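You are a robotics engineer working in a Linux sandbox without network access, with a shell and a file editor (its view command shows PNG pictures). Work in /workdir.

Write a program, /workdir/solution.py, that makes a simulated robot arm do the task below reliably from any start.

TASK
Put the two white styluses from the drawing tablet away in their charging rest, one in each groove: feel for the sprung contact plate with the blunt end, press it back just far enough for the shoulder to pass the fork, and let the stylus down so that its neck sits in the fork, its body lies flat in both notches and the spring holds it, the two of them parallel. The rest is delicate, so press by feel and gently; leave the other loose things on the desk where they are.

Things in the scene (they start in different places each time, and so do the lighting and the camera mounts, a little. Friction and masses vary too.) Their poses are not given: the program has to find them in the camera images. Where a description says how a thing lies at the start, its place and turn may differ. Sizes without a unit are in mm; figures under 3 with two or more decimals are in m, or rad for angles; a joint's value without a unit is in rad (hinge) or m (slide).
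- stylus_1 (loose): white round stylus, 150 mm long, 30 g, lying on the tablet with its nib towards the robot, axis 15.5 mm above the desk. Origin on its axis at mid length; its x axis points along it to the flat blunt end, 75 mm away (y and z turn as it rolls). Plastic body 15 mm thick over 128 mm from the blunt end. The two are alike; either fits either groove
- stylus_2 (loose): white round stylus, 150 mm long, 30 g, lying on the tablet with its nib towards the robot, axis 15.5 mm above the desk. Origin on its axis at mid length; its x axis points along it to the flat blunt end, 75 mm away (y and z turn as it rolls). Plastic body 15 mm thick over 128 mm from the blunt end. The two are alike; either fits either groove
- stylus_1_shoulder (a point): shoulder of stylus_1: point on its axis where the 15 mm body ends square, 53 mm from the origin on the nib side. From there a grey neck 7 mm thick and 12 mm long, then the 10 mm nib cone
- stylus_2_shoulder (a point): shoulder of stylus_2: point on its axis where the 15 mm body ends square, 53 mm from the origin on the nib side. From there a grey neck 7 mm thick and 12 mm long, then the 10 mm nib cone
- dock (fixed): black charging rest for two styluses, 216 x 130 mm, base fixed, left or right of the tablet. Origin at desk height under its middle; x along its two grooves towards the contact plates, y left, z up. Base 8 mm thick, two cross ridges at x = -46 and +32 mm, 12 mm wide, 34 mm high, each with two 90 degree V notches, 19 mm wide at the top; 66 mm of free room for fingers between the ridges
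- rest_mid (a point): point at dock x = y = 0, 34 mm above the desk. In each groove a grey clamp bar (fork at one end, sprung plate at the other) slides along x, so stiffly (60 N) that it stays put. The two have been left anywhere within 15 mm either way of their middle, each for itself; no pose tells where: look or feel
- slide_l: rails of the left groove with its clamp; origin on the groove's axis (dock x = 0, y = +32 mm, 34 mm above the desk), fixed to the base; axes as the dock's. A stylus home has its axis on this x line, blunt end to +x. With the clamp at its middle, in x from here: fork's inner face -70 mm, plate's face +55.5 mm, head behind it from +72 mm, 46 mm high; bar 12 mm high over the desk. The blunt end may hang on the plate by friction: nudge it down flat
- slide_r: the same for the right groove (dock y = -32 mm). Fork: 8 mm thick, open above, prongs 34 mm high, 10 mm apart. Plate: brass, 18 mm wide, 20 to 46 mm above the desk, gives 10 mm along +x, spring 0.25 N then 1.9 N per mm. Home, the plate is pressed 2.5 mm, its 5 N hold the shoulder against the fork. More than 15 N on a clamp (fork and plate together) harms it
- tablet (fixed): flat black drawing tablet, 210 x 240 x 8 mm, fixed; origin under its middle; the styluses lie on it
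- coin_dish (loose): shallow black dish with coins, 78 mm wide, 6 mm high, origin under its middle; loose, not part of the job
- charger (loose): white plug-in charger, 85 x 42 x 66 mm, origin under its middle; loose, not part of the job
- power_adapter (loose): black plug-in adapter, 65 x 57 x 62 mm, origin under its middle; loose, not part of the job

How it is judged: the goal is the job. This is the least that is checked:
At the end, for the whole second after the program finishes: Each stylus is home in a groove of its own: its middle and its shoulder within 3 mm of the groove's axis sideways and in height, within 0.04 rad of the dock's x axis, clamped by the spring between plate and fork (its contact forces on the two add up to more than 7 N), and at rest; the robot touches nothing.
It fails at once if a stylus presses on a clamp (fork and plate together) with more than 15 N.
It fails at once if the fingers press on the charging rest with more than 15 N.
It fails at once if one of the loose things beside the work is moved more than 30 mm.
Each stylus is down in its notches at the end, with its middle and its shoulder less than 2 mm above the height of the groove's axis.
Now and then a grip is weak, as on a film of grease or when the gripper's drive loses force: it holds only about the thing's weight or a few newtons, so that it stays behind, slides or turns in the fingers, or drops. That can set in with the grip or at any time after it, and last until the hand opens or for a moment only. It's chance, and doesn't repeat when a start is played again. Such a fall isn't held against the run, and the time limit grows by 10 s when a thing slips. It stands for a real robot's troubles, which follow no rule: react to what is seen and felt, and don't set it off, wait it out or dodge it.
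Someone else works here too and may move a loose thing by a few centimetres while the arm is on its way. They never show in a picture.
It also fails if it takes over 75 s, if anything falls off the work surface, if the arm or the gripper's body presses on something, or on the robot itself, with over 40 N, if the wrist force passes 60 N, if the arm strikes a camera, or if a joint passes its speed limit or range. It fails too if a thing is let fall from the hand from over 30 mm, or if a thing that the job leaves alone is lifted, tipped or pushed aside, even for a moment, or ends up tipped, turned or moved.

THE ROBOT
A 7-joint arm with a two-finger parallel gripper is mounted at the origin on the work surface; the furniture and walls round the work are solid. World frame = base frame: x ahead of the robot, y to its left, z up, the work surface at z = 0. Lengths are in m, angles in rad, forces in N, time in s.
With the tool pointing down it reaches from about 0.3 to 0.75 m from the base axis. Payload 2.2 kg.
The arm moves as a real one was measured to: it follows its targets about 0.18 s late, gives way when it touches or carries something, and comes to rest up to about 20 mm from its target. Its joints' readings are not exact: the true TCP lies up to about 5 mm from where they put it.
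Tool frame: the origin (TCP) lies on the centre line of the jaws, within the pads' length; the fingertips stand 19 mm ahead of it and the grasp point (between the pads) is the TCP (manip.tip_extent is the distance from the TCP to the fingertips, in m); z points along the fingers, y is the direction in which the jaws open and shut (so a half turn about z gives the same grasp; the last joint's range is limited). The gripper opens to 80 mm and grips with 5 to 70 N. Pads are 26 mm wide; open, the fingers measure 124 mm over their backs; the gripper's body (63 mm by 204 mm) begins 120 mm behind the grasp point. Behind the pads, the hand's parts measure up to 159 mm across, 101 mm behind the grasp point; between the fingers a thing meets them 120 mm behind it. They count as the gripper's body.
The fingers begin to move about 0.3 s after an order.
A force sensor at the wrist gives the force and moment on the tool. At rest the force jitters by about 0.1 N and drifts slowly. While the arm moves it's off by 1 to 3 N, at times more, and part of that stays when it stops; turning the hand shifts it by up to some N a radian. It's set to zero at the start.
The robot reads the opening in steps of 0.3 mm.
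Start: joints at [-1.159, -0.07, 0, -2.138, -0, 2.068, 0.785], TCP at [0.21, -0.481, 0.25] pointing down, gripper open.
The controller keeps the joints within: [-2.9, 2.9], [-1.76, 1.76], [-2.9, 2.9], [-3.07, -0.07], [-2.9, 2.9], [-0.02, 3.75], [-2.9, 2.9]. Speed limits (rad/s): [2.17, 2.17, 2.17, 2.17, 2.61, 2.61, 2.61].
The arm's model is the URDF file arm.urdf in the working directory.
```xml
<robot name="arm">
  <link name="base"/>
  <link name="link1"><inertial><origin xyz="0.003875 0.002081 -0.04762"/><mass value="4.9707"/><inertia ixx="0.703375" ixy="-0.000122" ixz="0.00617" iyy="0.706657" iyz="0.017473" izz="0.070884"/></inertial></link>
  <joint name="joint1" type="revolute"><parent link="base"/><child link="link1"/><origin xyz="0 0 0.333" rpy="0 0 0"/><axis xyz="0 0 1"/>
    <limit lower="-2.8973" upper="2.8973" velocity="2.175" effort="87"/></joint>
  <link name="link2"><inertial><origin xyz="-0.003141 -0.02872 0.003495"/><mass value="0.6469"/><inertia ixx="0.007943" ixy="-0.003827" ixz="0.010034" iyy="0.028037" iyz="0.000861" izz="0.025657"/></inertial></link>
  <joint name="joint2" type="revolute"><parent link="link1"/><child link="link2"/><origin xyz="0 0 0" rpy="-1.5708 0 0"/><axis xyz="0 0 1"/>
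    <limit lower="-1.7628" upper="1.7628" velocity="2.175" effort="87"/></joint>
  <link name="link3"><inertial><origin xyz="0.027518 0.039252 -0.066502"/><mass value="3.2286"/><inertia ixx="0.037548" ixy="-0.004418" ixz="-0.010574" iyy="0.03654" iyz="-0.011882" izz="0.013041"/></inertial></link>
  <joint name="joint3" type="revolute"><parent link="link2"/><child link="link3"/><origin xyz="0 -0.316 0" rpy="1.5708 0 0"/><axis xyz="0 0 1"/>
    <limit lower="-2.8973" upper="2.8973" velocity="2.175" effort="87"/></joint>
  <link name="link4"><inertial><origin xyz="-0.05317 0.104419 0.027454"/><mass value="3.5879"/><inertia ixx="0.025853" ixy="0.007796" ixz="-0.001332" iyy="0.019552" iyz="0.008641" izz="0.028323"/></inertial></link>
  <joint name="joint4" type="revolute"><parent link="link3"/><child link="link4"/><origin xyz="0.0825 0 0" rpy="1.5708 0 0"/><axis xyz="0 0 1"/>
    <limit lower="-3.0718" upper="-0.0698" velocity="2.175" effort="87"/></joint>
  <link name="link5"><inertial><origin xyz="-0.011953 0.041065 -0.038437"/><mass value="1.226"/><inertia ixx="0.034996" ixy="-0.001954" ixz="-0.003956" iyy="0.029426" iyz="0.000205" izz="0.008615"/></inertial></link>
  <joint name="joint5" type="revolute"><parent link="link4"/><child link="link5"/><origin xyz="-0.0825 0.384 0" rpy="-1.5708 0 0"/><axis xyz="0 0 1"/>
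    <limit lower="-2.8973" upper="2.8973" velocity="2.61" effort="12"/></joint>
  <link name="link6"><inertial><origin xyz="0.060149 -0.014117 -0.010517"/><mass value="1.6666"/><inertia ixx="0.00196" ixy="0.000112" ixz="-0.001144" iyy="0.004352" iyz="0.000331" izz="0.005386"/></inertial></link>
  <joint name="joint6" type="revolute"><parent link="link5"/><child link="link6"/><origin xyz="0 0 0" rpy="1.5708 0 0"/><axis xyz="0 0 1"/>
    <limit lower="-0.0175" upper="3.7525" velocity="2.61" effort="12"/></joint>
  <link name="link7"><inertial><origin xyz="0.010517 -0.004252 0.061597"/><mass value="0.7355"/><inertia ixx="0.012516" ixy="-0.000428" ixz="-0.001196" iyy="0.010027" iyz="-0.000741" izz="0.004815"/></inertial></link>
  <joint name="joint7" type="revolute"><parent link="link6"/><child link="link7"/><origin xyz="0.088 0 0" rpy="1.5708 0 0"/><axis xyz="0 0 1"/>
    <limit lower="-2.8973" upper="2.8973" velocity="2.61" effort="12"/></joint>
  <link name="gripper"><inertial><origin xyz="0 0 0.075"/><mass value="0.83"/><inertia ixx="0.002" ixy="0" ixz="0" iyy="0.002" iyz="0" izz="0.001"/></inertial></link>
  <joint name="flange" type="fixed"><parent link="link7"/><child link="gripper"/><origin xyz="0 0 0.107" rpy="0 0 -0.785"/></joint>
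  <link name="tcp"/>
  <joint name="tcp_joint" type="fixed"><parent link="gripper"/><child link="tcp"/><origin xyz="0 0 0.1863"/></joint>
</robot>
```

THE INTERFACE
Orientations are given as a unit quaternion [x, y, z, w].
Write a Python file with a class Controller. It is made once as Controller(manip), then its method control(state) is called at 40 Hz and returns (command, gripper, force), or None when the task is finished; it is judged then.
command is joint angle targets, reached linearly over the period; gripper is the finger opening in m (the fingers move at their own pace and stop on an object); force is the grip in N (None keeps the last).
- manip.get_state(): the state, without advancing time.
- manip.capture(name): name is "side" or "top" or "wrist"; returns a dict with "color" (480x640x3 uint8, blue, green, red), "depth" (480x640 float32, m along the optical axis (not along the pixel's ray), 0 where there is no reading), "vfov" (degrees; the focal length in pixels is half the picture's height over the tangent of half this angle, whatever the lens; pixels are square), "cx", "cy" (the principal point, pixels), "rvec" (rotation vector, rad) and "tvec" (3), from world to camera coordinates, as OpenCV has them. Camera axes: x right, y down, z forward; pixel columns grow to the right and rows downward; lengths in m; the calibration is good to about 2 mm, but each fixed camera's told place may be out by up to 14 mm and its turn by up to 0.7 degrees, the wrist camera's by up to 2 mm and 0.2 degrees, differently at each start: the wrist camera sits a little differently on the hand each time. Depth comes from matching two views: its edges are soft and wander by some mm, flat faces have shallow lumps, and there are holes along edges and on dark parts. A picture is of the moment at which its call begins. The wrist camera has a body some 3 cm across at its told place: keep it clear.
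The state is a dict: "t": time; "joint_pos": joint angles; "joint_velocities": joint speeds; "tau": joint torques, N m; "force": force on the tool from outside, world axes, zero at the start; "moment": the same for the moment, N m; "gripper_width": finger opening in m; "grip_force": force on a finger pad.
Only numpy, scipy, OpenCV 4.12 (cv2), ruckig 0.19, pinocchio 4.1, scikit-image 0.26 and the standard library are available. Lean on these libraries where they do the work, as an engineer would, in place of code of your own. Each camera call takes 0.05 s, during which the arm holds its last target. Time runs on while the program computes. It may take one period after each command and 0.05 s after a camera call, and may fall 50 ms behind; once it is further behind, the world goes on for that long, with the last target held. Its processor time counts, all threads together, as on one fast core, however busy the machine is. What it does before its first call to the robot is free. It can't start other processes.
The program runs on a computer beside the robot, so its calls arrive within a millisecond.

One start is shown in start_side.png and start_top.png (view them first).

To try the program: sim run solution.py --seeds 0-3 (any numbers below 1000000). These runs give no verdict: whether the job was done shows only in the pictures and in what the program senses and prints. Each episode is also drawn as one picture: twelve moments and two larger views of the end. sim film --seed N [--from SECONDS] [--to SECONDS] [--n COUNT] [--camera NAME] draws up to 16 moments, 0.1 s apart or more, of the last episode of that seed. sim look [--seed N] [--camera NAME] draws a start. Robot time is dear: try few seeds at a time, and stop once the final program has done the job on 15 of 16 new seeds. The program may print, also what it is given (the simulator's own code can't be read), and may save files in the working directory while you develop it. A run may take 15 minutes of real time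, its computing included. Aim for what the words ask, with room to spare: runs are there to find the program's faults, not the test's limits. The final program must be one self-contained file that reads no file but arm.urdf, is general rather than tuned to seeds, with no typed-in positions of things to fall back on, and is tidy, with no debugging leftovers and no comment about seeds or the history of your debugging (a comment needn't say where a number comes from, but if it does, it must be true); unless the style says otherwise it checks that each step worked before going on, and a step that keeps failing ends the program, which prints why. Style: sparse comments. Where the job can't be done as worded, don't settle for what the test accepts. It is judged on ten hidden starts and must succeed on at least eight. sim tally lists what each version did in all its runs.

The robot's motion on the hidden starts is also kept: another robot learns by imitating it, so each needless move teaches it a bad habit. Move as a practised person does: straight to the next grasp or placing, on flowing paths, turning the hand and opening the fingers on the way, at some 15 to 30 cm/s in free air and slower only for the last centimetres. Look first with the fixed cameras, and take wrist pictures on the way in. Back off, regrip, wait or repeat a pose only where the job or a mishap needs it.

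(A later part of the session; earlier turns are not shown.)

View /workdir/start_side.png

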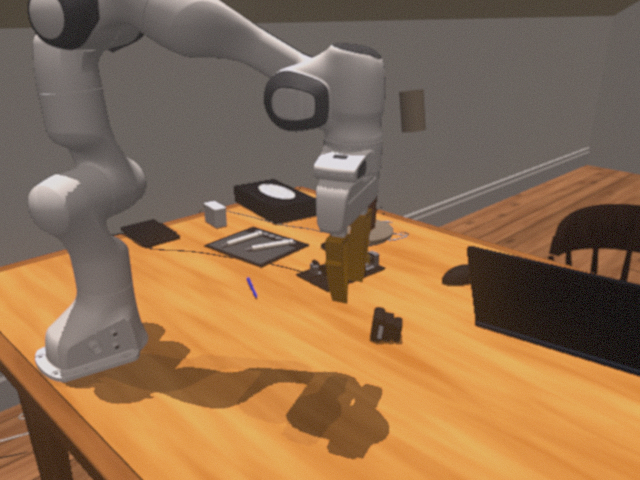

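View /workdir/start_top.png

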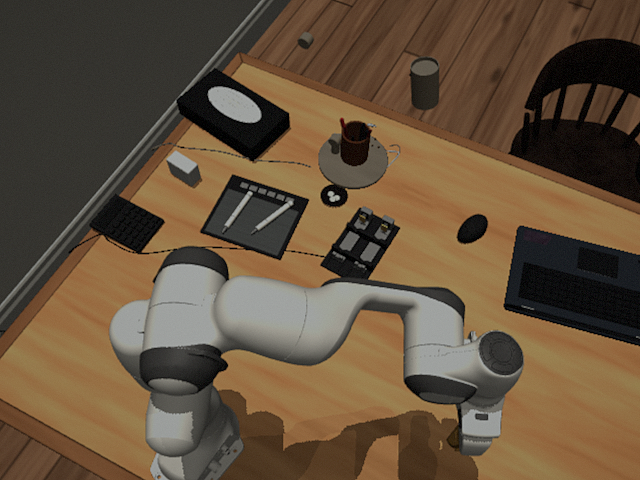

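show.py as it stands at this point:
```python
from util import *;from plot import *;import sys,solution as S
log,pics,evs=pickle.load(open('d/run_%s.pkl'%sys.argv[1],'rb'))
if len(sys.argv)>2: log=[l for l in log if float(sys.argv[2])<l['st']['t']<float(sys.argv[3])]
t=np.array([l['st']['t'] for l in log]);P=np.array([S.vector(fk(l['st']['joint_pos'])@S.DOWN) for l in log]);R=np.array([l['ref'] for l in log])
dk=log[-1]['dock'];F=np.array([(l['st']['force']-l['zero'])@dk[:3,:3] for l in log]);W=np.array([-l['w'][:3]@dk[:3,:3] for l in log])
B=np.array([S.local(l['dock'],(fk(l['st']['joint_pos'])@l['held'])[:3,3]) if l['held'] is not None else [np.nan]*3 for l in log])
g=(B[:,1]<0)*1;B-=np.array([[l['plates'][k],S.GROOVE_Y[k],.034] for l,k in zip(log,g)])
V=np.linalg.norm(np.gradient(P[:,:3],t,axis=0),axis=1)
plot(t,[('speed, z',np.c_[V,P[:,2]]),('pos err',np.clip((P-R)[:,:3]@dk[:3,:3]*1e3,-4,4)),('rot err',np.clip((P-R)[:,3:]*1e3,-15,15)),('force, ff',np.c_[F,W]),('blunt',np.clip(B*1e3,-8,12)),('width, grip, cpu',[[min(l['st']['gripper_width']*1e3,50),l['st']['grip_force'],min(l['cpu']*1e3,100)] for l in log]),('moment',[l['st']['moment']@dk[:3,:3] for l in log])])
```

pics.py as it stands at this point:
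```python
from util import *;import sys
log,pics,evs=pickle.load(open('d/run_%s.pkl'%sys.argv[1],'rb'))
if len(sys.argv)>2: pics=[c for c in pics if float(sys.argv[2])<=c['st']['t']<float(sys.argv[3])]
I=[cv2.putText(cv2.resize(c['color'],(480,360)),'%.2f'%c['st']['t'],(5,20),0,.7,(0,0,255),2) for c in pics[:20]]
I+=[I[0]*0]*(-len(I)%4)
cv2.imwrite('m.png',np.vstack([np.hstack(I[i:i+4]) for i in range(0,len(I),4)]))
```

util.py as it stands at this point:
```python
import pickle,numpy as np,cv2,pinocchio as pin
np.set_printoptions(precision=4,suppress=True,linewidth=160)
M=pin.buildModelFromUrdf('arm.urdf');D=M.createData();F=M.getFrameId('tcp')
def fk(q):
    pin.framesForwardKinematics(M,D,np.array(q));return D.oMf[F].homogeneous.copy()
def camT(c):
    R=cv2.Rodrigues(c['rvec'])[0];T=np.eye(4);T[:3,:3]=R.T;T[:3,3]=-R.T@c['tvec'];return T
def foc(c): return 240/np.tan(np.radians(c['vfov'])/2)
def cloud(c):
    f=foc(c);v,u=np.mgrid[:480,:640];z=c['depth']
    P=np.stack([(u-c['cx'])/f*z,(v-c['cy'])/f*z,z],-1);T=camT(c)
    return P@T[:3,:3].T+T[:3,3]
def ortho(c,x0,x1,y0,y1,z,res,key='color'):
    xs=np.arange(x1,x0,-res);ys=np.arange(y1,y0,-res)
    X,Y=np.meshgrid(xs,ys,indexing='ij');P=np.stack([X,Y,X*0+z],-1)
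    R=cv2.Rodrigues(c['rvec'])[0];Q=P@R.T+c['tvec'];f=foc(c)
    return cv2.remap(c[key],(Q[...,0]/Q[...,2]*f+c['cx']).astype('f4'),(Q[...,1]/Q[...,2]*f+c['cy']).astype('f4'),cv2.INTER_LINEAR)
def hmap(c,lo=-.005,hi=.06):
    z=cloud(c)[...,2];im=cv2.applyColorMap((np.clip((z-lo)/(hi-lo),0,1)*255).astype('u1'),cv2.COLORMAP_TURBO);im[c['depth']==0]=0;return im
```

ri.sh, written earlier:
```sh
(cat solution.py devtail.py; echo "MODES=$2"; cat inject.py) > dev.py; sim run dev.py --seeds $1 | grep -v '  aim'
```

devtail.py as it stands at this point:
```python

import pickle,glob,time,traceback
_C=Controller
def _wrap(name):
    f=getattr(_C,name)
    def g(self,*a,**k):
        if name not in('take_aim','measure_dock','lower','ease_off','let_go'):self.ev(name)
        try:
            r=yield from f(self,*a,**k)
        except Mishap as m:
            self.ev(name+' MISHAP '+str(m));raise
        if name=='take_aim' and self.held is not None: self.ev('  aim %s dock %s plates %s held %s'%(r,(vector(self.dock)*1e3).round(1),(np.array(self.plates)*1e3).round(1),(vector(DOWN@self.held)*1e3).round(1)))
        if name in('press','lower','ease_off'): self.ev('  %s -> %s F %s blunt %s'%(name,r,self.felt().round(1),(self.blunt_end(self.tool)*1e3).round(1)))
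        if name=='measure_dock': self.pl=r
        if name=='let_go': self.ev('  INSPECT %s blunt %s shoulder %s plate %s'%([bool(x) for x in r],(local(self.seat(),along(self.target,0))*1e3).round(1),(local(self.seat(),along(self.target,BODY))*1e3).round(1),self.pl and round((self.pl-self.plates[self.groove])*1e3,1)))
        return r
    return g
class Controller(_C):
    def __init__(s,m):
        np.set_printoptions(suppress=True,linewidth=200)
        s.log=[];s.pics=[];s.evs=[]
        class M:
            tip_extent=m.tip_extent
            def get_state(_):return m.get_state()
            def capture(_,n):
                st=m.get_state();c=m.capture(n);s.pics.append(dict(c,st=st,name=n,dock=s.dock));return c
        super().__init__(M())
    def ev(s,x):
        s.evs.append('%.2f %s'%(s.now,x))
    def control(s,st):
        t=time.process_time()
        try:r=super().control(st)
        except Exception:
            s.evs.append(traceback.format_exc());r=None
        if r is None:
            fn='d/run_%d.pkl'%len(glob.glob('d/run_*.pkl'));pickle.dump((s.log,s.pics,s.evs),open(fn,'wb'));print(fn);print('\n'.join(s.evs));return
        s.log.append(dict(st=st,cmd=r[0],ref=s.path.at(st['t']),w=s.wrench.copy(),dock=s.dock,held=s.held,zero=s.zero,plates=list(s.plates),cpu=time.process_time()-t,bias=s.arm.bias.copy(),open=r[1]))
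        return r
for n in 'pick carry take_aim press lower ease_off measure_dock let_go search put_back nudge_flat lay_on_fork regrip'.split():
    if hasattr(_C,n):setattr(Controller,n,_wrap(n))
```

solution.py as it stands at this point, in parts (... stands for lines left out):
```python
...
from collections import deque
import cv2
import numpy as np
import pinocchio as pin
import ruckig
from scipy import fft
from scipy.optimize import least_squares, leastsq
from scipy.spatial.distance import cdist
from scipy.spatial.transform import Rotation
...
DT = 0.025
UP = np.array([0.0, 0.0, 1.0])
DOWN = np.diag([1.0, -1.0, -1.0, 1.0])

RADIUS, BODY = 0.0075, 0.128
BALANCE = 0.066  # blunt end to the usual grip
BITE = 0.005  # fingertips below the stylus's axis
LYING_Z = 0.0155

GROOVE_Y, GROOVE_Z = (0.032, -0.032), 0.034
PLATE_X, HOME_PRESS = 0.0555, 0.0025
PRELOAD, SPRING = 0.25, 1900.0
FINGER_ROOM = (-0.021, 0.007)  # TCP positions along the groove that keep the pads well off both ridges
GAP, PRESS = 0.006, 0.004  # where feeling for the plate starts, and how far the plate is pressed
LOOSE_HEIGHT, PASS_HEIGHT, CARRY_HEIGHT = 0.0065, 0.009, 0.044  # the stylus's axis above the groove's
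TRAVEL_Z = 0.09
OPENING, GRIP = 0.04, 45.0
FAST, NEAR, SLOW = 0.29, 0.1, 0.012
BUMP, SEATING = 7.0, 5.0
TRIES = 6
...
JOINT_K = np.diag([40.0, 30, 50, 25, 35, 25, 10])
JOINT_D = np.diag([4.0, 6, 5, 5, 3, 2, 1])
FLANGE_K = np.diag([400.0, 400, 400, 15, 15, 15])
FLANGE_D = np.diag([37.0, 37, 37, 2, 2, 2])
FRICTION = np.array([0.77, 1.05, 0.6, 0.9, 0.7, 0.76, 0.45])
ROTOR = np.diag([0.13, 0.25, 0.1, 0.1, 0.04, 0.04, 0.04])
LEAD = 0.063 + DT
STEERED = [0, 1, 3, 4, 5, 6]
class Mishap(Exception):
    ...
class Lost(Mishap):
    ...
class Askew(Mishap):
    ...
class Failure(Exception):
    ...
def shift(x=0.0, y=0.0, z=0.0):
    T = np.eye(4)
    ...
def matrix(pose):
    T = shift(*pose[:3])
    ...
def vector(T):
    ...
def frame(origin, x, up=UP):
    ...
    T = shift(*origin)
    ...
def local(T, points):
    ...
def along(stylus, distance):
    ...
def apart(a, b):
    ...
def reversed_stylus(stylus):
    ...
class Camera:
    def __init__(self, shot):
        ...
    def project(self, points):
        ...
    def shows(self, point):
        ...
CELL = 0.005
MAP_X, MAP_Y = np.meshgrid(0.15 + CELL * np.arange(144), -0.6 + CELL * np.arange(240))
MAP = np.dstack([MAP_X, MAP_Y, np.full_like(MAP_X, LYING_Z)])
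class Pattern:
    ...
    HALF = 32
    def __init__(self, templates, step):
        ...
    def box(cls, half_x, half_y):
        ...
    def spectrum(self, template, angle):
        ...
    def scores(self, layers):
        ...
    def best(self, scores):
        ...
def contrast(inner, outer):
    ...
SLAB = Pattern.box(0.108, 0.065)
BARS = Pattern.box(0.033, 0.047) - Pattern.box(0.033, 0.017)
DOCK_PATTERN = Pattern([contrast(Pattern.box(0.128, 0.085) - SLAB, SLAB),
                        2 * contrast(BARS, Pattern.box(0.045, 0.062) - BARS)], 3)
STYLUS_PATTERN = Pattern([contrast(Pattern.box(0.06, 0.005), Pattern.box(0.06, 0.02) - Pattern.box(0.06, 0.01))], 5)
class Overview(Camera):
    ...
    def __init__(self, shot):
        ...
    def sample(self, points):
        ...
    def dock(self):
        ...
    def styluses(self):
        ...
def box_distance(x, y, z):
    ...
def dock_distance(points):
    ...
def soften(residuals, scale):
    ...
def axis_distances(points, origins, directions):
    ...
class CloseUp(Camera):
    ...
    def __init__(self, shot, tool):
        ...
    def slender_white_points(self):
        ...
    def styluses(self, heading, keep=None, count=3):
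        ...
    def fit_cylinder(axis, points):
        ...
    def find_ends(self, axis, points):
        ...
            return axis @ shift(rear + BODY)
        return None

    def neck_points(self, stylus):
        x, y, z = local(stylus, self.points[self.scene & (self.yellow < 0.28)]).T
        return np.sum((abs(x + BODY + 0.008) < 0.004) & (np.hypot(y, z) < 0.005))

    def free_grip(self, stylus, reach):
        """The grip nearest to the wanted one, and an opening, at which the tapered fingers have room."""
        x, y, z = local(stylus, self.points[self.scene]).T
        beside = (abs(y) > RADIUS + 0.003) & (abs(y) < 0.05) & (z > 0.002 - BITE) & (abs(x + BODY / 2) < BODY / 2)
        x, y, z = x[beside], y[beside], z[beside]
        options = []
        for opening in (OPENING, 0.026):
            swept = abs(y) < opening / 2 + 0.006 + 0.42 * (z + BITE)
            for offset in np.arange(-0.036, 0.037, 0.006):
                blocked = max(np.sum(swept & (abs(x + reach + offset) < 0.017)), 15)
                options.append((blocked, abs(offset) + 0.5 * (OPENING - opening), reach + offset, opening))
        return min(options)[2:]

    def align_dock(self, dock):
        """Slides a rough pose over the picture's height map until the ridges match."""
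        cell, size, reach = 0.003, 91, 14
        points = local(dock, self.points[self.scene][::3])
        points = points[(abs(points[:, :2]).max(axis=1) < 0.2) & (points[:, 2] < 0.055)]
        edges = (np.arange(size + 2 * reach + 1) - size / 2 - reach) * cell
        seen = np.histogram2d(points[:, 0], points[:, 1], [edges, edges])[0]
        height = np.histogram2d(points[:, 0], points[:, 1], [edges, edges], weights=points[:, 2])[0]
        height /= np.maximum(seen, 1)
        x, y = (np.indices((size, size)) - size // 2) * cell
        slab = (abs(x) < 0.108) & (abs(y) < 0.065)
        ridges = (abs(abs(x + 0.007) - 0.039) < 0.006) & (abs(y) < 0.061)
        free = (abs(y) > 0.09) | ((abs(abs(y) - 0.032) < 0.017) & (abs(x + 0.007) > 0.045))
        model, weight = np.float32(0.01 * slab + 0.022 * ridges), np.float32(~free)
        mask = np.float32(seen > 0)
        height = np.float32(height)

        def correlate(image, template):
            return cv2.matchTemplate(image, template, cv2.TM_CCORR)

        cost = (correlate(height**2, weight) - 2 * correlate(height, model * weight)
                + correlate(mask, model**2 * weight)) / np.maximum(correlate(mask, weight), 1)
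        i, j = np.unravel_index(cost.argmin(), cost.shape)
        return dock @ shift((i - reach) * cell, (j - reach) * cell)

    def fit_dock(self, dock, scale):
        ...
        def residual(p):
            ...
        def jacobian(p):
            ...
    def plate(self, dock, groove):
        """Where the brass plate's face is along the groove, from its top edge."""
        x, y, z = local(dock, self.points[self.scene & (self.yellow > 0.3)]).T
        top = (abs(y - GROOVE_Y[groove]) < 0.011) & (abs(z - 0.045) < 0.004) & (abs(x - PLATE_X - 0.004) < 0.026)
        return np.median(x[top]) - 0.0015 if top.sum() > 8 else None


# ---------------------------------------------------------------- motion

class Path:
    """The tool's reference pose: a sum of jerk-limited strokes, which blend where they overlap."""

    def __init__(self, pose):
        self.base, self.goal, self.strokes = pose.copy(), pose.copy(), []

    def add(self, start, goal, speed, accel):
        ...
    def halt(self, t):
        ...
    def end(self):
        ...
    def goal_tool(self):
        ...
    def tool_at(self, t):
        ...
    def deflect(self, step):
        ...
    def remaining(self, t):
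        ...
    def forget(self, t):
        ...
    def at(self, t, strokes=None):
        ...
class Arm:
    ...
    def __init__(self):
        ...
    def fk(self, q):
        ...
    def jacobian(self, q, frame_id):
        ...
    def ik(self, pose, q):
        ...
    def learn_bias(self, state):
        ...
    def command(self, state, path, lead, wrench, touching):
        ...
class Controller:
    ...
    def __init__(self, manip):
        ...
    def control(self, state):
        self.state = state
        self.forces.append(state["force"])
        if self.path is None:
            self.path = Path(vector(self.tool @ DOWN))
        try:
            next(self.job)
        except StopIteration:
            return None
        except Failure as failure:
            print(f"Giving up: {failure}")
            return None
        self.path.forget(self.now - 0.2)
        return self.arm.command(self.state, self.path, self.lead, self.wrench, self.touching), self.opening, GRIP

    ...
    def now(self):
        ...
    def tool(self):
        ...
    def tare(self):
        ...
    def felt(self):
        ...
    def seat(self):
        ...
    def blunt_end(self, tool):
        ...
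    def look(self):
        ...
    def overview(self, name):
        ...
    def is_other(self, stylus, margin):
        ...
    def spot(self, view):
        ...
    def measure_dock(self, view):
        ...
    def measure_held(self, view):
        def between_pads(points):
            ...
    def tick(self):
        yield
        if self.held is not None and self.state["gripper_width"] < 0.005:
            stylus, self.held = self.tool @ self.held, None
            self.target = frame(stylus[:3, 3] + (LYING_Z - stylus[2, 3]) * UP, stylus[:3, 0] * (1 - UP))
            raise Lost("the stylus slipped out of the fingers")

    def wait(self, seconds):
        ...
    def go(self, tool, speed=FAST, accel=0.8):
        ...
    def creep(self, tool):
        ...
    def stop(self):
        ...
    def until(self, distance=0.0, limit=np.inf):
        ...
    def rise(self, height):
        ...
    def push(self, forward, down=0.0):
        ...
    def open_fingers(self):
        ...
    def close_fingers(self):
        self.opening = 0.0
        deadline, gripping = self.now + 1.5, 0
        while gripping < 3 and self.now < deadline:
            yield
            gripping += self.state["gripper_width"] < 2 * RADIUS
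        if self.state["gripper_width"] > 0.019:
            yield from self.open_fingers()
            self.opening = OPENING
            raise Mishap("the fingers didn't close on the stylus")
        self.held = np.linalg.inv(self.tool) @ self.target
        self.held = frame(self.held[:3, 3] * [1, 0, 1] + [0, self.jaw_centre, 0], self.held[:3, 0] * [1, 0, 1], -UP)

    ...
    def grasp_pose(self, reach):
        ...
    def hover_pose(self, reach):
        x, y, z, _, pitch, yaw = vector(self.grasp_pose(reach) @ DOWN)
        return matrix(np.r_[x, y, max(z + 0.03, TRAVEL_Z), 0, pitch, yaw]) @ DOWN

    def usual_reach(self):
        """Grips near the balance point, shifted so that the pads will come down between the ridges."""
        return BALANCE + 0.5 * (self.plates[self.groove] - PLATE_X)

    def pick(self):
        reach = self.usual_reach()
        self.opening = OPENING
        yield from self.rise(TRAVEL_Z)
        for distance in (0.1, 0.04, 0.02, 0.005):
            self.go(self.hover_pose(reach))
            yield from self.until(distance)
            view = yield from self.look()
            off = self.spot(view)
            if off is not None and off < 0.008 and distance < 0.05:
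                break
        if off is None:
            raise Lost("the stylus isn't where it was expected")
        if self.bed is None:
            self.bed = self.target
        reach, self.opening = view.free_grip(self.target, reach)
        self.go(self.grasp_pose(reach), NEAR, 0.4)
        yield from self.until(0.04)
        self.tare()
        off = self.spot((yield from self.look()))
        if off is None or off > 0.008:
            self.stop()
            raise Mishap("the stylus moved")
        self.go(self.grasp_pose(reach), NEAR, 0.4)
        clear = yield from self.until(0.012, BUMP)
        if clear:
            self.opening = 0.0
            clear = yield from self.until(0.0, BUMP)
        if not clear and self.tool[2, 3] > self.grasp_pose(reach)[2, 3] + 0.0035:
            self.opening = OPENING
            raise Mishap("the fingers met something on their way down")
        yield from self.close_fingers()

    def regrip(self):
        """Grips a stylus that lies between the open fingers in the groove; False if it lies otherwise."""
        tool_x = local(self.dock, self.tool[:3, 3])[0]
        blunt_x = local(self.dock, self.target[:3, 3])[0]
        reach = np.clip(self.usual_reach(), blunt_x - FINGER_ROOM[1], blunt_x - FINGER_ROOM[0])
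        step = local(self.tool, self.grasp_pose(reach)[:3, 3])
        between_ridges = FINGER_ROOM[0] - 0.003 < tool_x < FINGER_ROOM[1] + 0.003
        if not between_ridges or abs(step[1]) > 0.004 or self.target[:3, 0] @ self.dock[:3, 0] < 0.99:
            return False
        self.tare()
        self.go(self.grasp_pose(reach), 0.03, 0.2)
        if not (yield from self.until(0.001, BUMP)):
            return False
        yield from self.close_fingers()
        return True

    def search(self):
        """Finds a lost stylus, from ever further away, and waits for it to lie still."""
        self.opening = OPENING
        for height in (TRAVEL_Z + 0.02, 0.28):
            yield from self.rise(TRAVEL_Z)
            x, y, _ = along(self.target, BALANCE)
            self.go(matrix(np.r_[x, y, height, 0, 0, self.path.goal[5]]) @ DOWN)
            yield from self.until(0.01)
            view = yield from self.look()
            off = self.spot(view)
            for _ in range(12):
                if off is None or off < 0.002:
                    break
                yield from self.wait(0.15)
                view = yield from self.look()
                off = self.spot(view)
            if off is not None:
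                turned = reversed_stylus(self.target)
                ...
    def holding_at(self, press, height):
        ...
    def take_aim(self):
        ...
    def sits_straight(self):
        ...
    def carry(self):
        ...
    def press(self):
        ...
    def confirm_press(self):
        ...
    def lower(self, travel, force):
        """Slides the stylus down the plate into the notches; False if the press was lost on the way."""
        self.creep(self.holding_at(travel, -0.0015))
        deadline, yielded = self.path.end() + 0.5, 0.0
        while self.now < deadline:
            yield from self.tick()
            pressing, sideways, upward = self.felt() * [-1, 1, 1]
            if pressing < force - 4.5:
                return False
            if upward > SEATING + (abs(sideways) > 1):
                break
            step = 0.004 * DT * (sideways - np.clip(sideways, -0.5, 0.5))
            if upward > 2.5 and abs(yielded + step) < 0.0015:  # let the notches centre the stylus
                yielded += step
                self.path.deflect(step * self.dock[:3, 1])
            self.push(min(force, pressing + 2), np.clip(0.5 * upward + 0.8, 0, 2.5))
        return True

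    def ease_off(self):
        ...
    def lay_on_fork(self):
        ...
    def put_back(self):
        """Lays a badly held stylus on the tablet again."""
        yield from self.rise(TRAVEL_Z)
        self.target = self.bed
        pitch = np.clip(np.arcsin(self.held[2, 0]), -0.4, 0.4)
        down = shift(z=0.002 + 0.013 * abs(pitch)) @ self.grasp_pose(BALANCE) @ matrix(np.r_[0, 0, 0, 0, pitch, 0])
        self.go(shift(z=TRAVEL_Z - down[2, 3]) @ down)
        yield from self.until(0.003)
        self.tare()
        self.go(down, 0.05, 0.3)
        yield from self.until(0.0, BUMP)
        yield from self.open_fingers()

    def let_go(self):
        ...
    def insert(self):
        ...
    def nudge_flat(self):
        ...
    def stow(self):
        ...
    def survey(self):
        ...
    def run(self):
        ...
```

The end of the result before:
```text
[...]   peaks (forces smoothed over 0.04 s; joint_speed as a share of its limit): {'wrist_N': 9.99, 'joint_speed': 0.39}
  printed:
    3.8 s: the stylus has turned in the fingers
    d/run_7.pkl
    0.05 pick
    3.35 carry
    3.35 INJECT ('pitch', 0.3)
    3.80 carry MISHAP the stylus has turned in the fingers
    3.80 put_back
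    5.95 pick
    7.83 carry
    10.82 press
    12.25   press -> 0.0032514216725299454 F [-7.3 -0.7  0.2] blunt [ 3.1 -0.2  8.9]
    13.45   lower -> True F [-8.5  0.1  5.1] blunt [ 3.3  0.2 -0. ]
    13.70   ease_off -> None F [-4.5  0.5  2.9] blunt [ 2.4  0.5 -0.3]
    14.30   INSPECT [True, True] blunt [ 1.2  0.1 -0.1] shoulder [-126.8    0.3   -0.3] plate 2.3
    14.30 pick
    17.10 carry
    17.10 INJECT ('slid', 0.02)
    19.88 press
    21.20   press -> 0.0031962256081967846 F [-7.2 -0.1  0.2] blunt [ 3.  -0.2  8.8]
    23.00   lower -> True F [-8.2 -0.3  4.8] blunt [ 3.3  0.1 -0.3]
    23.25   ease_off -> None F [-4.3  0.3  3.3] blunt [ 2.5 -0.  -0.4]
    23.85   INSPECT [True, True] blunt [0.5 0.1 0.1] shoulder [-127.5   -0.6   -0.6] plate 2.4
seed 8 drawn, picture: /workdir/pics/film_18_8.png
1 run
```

```bash
cd /workdir; python show.py 5 7 14; cp m.png m2.png; python pics.py 5 6.5 14
```

View /workdir/m.png

View /workdir/m2.png

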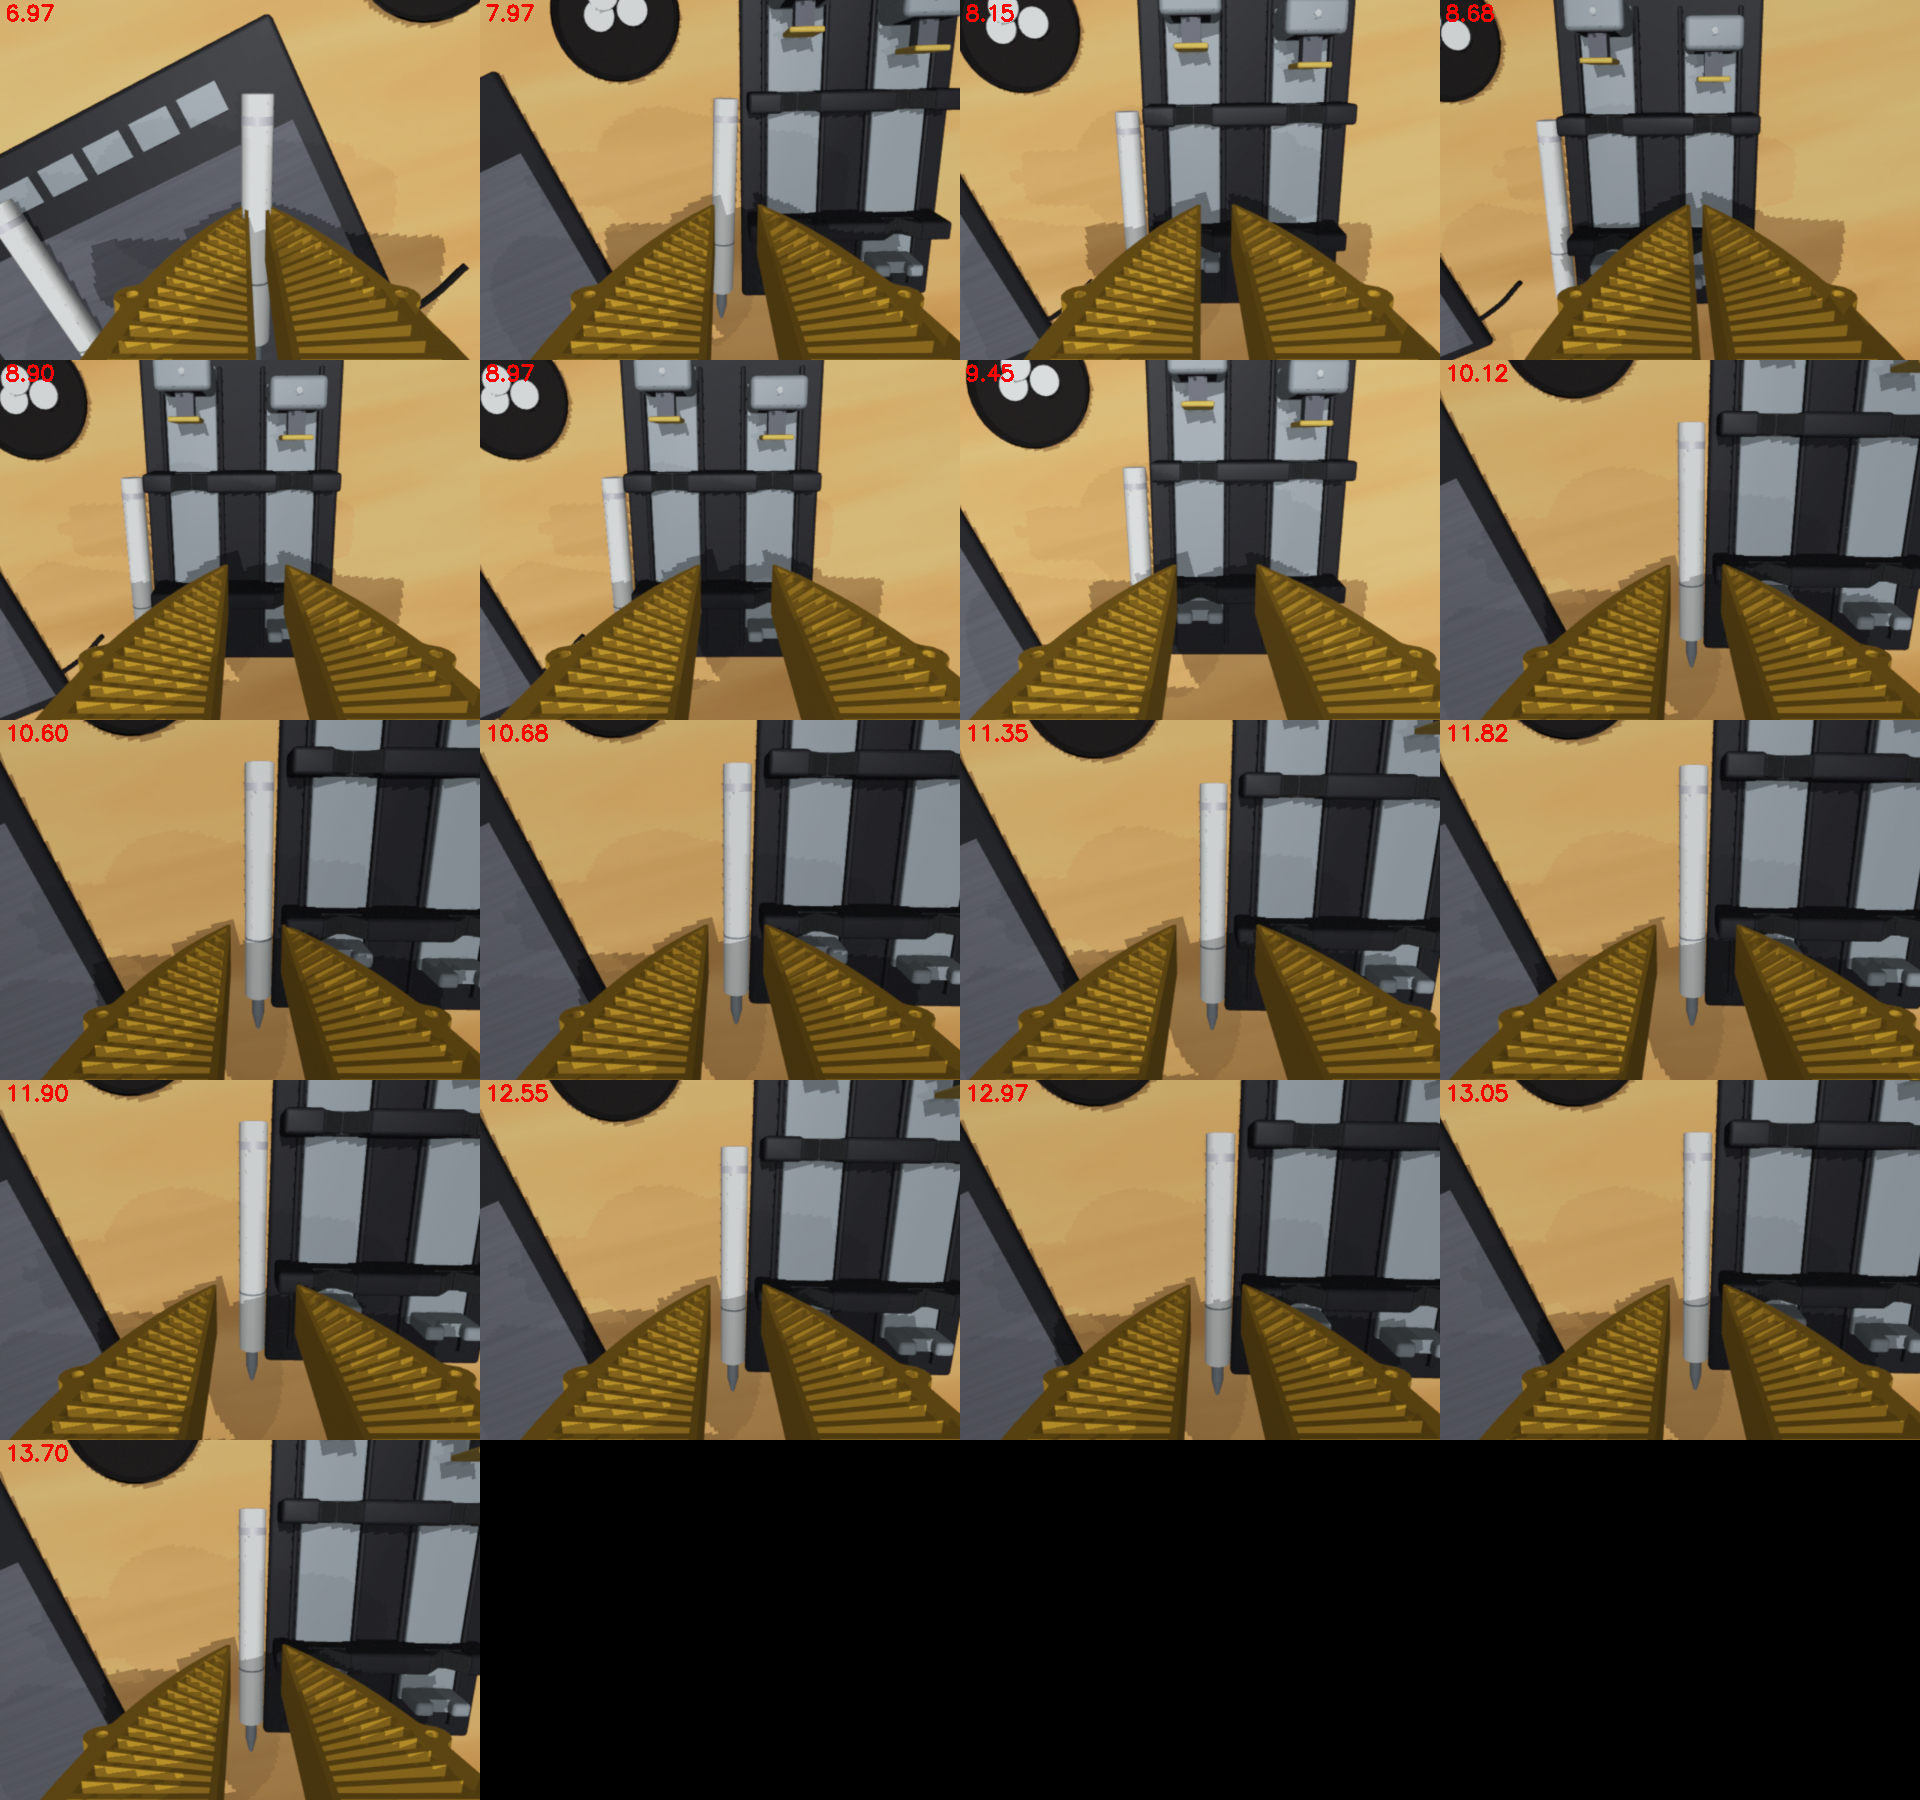

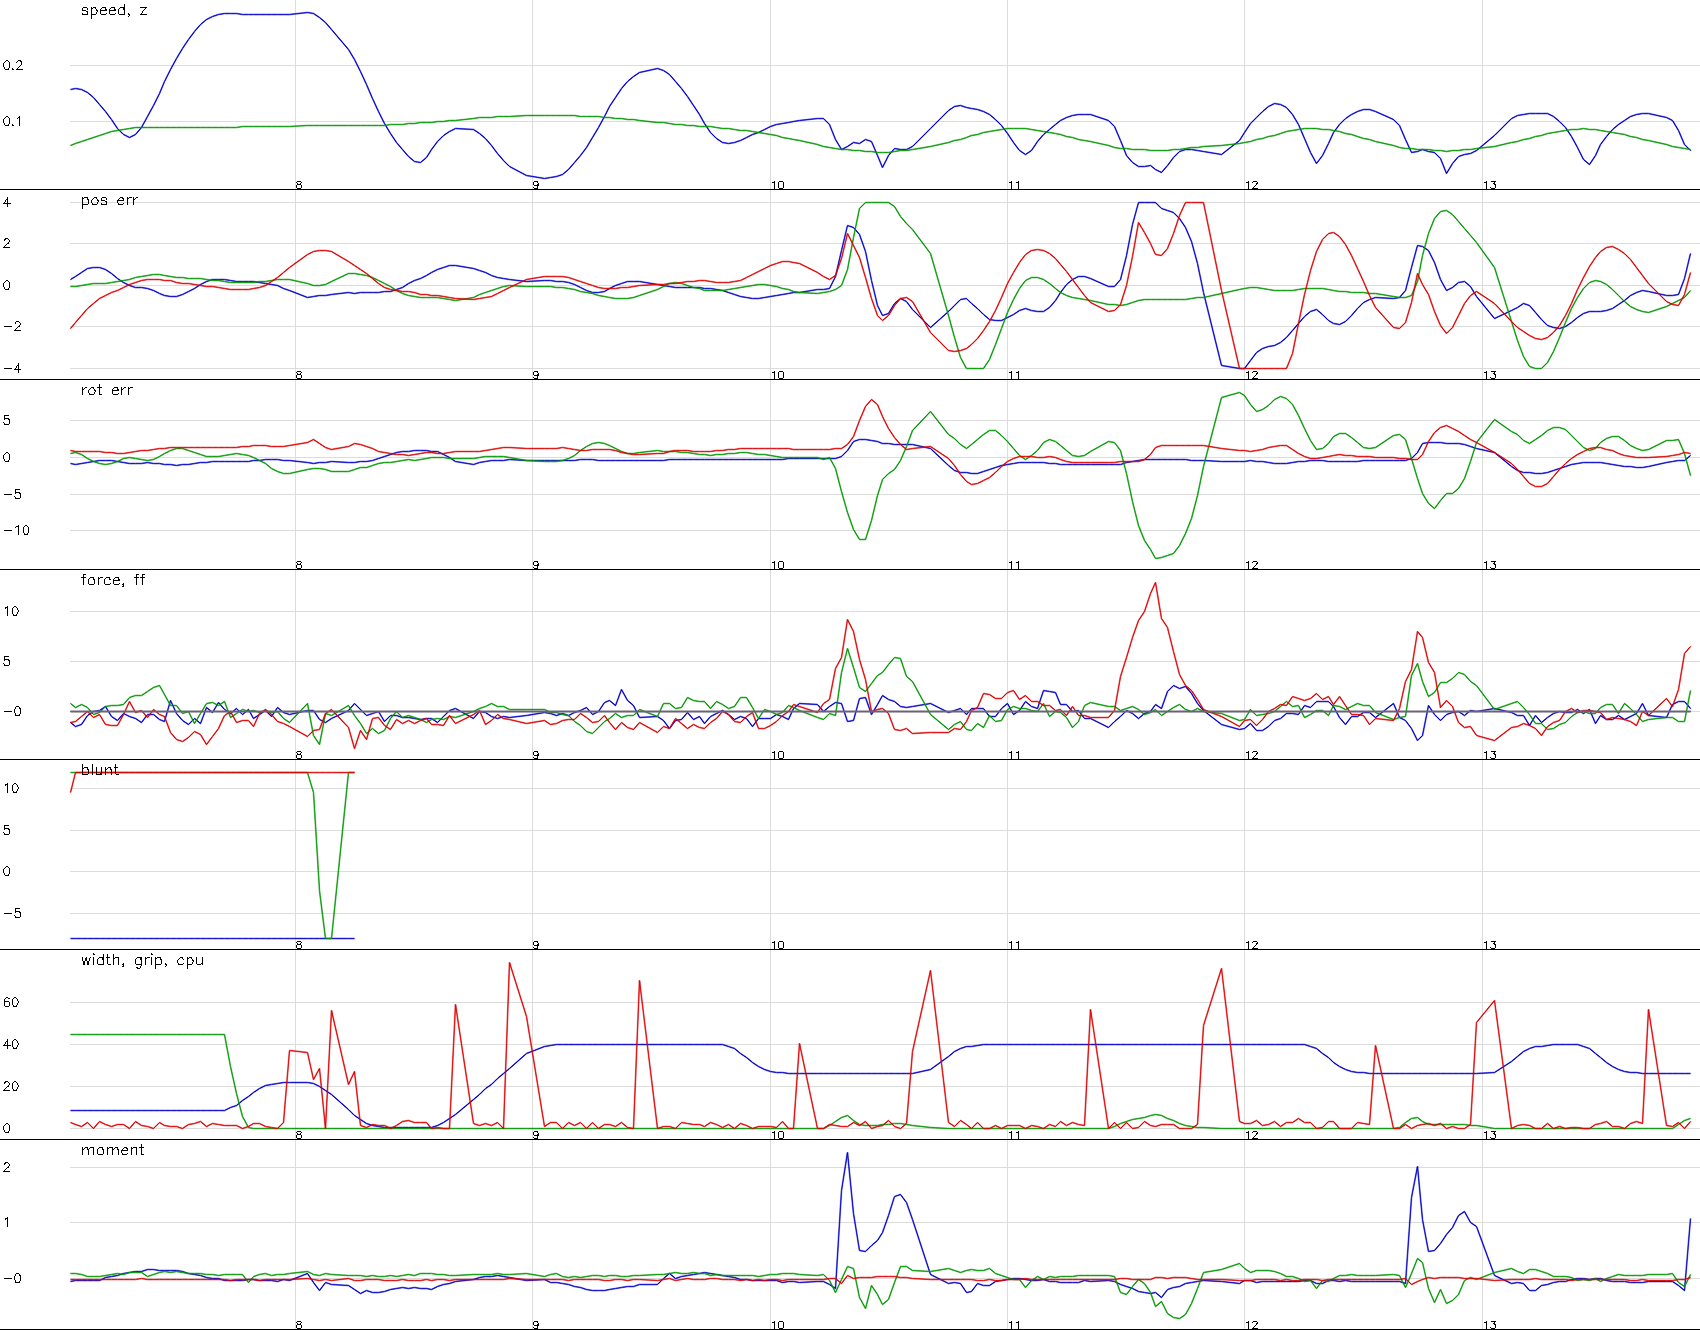

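```bash
cd /workdir; python -c "
from util import *
for r in range(8):
  log,pics,evs=pickle.load(open('d/run_%d.pkl'%r,'rb'))
  w=np.array([(l['st']['t'],l['st']['gripper_width']*1e3,l['st']['grip_force'],fk(l['st']['joint_pos'])[2,3]*1e3) for l in log if l['held'] is not None]);print(r,np.percentile(w[:,1],[5,25,50,75,95]))
  if r in(4,5):print(w[:21].round(1).T)
"
python - <<'E'
s=open('solution.py').read()
def rep(a,b):
    global s
    assert s.count(a)==1,a
    s=s.replace(a,b)
a=s.index('    def free_grip');b=s.index('    def align_dock')
s=s[:a]+'''    def surroundings(self, stylus):
        """Points beside a stylus that stand higher than the fingertips will, in its frame."""
        points = local(stylus, self.points[self.scene])
        x, y, z = points.T
        return points[(abs(y) > RADIUS + 0.002) & (abs(y) < 0.06) & (z > 0.002 - BITE) & (abs(x + BODY / 2) < BODY / 2)]

'''+s[b:]
rep('''# ---------------------------------------------------------------- motion
''','''def plan_grip(obstacles, reach):
    """Where along the stylus to grip, how far to open, and which way to roll it clear of a low edge first."""
    x, y, z = obstacles.T
    options = [(1.0, reach, 0.019, 0)]  # with no room anywhere, the thin fingertips have to wedge in
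    for opening in (OPENING, 0.026):
        needed = z - np.maximum(abs(y) - opening / 2 - 0.006, 0) / TAPER
        for offset in np.arange(-0.042, 0.043, 0.003):
            under = abs(x + reach + offset) < 0.018
            left, right = (np.sort(np.r_[np.full(12, -1.0), needed[under & (side * y > 0)]])[-12] for side in (1, -1))
            cost = abs(offset) + 0.5 * (OPENING - opening)
            if max(left, right) < 0.002 - BITE:
                options.append((cost, reach + offset, opening, 0))
            elif min(left, right) < -0.02 and max(left, right) < 0.003 and opening < OPENING:
                options.append((cost + 0.02, reach + offset, opening, 1 if left < right else -1))
    return min(options)[1:]


# ---------------------------------------------------------------- motion
''')
rep('LYING_Z = 0.0155\n','TAPER = 0.42  # a finger\'s gain in thickness over its length\nLYING_Z = 0.0155\n')
a=s.index('    def pick(self)');b=s.index('    def regrip')
s=s[:a]+'''    def pick(self):
        reach = self.usual_reach()
        self.opening = OPENING
        yield from self.rise(TRAVEL_Z)
        for distance in (0.1, 0.04, 0.02, 0.005):
            self.go(self.hover_pose(reach))
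            yield from self.until(distance)
            view = yield from self.look()
            off = self.spot(view)
            if off is not None and off < 0.008 and distance < 0.05:
                break
        if off is None:
            raise Lost("the stylus isn't where it was expected")
        if self.bed is None:
            self.bed = self.target
        obstacles = view.surroundings(self.target)
        if np.sum(abs(obstacles[:, 1]) < 0.04) > 40:
            yield from self.descend_with_care(reach)
        else:
            yield from self.descend(reach)
        yield from self.close_fingers()

    def descend(self, reach):
        self.go(self.grasp_pose(reach), NEAR, 0.4)
        yield from self.until(0.04)
        self.tare()
        off = self.spot((yield from self.look()))
        if off is None or off > 0.008:
            self.stop()
            raise Mishap("the stylus moved")
        self.go(self.grasp_pose(reach), NEAR, 0.4)
        if (yield from self.until(0.012, BUMP)):
            self.opening = 0.0
            yield from self.until(0.0, BUMP)
        self.check_depth(reach)

    def descend_with_care(self, reach):
        """Gets the fingers round a stylus that lies close to other things."""
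        self.go(self.hover_pose(BODY))  # from here the fingers hide nothing round the grip
        yield from self.until(0.003)
        view = yield from self.look()
        if self.spot(view) is None:
            raise Lost("the stylus isn't where it was expected")
        reach, self.opening, side = plan_grip(view.surroundings(self.target), reach)
        self.go(self.hover_pose(reach))
        yield from self.until(0.008)
        self.tare()
        self.go(shift(z=0.009 * abs(side)) @ self.grasp_pose(reach), 0.035, 0.3)
        clear = yield from self.until(0.0, SEATING)
        if side and clear:
            self.target = self.target @ shift(y=0.02 * side)
            for height in (0.009, 0.0):
                self.go(shift(z=height) @ self.grasp_pose(reach), 0.025, 0.2)
                if not (yield from self.until(0.0, SEATING)):
                    break
        self.check_depth(reach)

    def check_depth(self, reach):
        if self.tool[2, 3] > self.grasp_pose(reach)[2, 3] + 0.0035:
            raise Mishap("the fingers met something on their way down")

'''+s[b:]
rep('''        reach = self.usual_reach()
        self.opening = OPENING
        yield from self.rise(TRAVEL_Z)
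''','''        reach = self.usual_reach()
        yield from self.rise(TRAVEL_Z)
        self.opening = OPENING
''')
rep('''            yield from self.open_fingers()
            self.opening = OPENING
''','''            self.opening = self.state["gripper_width"] + 0.004
''')
rep('''self.state["gripper_width"] < 0.005:''','''self.state["gripper_width"] < 0.008 and self.state["grip_force"] < 2:''')
rep('''        return self.arm.command(self.state, self.path, self.lead, self.wrench, self.touching), self.opening, GRIP''','''        touching = self.touching or np.linalg.norm(self.forces[-1] - self.zero) > BUMP - 2
        return self.arm.command(self.state, self.path, self.lead, self.wrench, touching), self.opening, GRIP''')
rep('TRIES = 6','TRIES = 8')
rep('''            if upward > SEATING + (abs(sideways) > 1):''','''            seated = self.blunt_end(self.tool)[2] < 0.0003 and abs(sideways) < 1
            if upward > SEATING + (-1 if seated else 0.5):''')
open('solution.py','w').write(s)
E
sed -i "s/lay_on_fork regrip/lay_on_fork regrip descend_with_care/; s/'lower','ease_off'): self.ev/'lower'): self.ev/" devtail.py
sh ri.sh 6 "[('drop',.25),('drop',.12)]";  sh ri.sh 9 "[('drop',.36),('drop',.2)]"; sh ri.sh 10 "[('drop',.17),('weak',.007,.0149,.002)]"
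```

```text
0 [11.34  11.34  11.664 11.664 11.664]
1 [11.34  11.664 11.664 11.664 11.664]
2 [11.34 11.34 11.34 11.34 11.34]
3 [11.34  11.664 11.664 11.664 11.664]
4 [9.072 9.072 9.072 9.072 9.072]
[[ 3.3  3.3  3.4  3.4  3.4  3.4  3.4  3.5  3.5  3.5  3.6  3.6  3.6  3.6  3.6  3.7  3.7  5.9  6.   6.   6. ]
 [11.7 11.7 11.7 11.7 11.7 10.4 12.  13.3 13.9 14.3 14.3 14.3 14.3 13.6 11.7  7.5  4.2  9.7  9.1  9.1  9.1]
 [45.  45.  45.  45.  45.  25.2 10.4  4.3  1.9  1.4  1.2  1.2  1.1  1.2  1.   0.4  0.  43.4 45.  45.  45. ]
 [31.6 31.6 31.6 31.6 31.6 31.6 31.7 31.8 32.  32.5 33.2 34.2 35.6 37.5 39.8 42.5 45.7 31.7 31.7 31.7 31.7]]
5 [ 8.424  8.424  8.424 12.15  21.384]
[[ 4.   4.   4.   4.1  4.1  4.1  4.2  4.2  4.2  4.2  4.2  4.3  4.3  4.3  4.4  4.4  4.4  6.6  6.6  6.6  6.6]
 [11.3 11.3 11.3 11.3 11.3 11.3 10.  12.  13.3 13.9 14.3 14.3 13.6 12.3  8.4  5.2  2.9  9.7  8.7  8.4  8.4]
 [45.  45.  45.  45.  45.  45.  25.2 10.4  4.3  1.8  1.2  1.   0.9  0.9  0.8  0.   0.  39.7 45.  45.  45. ]
 [34.1 34.1 34.1 34.1 34.1 34.1 34.2 34.5 34.9 35.4 36.1 37.  38.3 40.  42.2 44.8 47.7 33.9 34.  34.1 34.1]]
6 [ 8.748  8.748  9.072  9.072 14.58 ]
7 [6.804 8.748 8.748 9.072 9.072]
seed 6: stopped at 44.13 s: the program stopped with an error, or used up its computing time (44.13 s)
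  peaks (forces smoothed over 0.04 s; joint_speed as a share of its limit): {'wrist_N': 9.37, 'joint_speed': 0.33}
  printed:
    Traceback (most recent call last):
      File "/workdir/dev.py", line 1108, in control
        r=super().control(st)
      File "/workdir/dev.py", line 1078, in control
        fn='d/run_%d.pkl'%len(glob.glob('d/run_*.pkl'));pickle.dump((s.log,s.pics,s.evs),open(fn,'wb'));print(fn);print('\n'.join(s.evs));return
                                                        ~~~~~~~~~~~^^^^^^^^^^^^^^^^^^^^^^^^^^^^^^^^^^^^
    OSError: [Errno 27] File too large
    5.7 s: the stylus slipped out of the fingers
    11.8 s: the fingers met something on their way down
    17.1 s: the fingers met something on their way down
    30.5 s: the stylus slipped out of the fingers
    35.1 s: the stylus slipped out of the fingers
seed 6 drawn, picture: /workdir/pics/film_19_6.png
1 run
seed 9: stopped at 26.87 s: the program stopped with an error, or used up its computing time (26.87 s)
  peaks (forces smoothed over 0.04 s; joint_speed as a share of its limit): {'wrist_N': 9.16, 'joint_speed': 0.36}
  printed:
    Traceback (most recent call last):
      File "/workdir/dev.py", line 1108, in control
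        r=super().control(st)
      File "/workdir/dev.py", line 1078, in control
        fn='d/run_%d.pkl'%len(glob.glob('d/run_*.pkl'));pickle.dump((s.log,s.pics,s.evs),open(fn,'wb'));print(fn);print('\n'.join(s.evs));return
                                                        ~~~~~~~~~~~^^^^^^^^^^^^^^^^^^^^^^^^^^^^^^^^^^^^
    OSError: [Errno 27] File too large
    5.3 s: the stylus slipped out of the fingers
    17.9 s: the stylus slipped out of the fingers
seed 9 drawn, picture: /workdir/pics/film_20_9.png
1 run
seed 10: ran (30.35 s, 0.15 s of it while the program computed)
  peaks (forces smoothed over 0.04 s; joint_speed as a share of its limit): {'wrist_N': 9.06, 'joint_speed': 0.27}
  printed:
    5.9 s: the stylus slipped out of the fingers
    23.4 s: the stylus isn't flat in its notches
    d/run_10.pkl
    0.05 pick
    3.24 carry
    5.02 INJECT ('drop', 0.17)
    5.92 carry MISHAP the stylus slipped out of the fingers
    5.92 search
    6.64 pick
    6.79 descend_with_care
    10.22 carry
    10.74 press
    11.97   press -> 0.003567120671026048 F [-7.  -0.1  0. ] blunt [ 3.2 -0.4  8.4]
    13.09   lower -> True F [-8.   0.7  4.1] blunt [3.4 0.  0.1]
    13.92   INSPECT [True, True] blunt [ 1.6 -0.  -0. ] shoulder [-126.4   -0.2   -0.1] plate 2.3
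    13.92 pick
    16.84 carry
    19.34 press
    20.54   press -> 0.0031707848454443025 F [-7.4 -0.6  0.1] blunt [ 3.  -0.3  8.5]
    20.99 INJECT ('weak', 0.007, 0.0149, 0.002)
    21.37   lower -> False F [-2.5 -1.   0.5] blunt [ 6.  -0.   3.4]
    21.62 lay_on_fork
    23.37   INSPECT [True, False] blunt [1.4 0.2 8.4] shoulder [-126.3    0.2   -1.2] plate 2.2
    23.37 regrip
    25.49 nudge_flat
    27.44   lower -> True F [-1.9 -0.3  4.1] blunt [ 1.9 -0.2  0.2]
    28.27   INSPECT [True, True] blunt [ 1.3 -0.4 -0.1] shoulder [-126.7   -0.3   -0.7] plate 1.9
seed 10 drawn, picture: /workdir/pics/film_21_10.png
1 run
```

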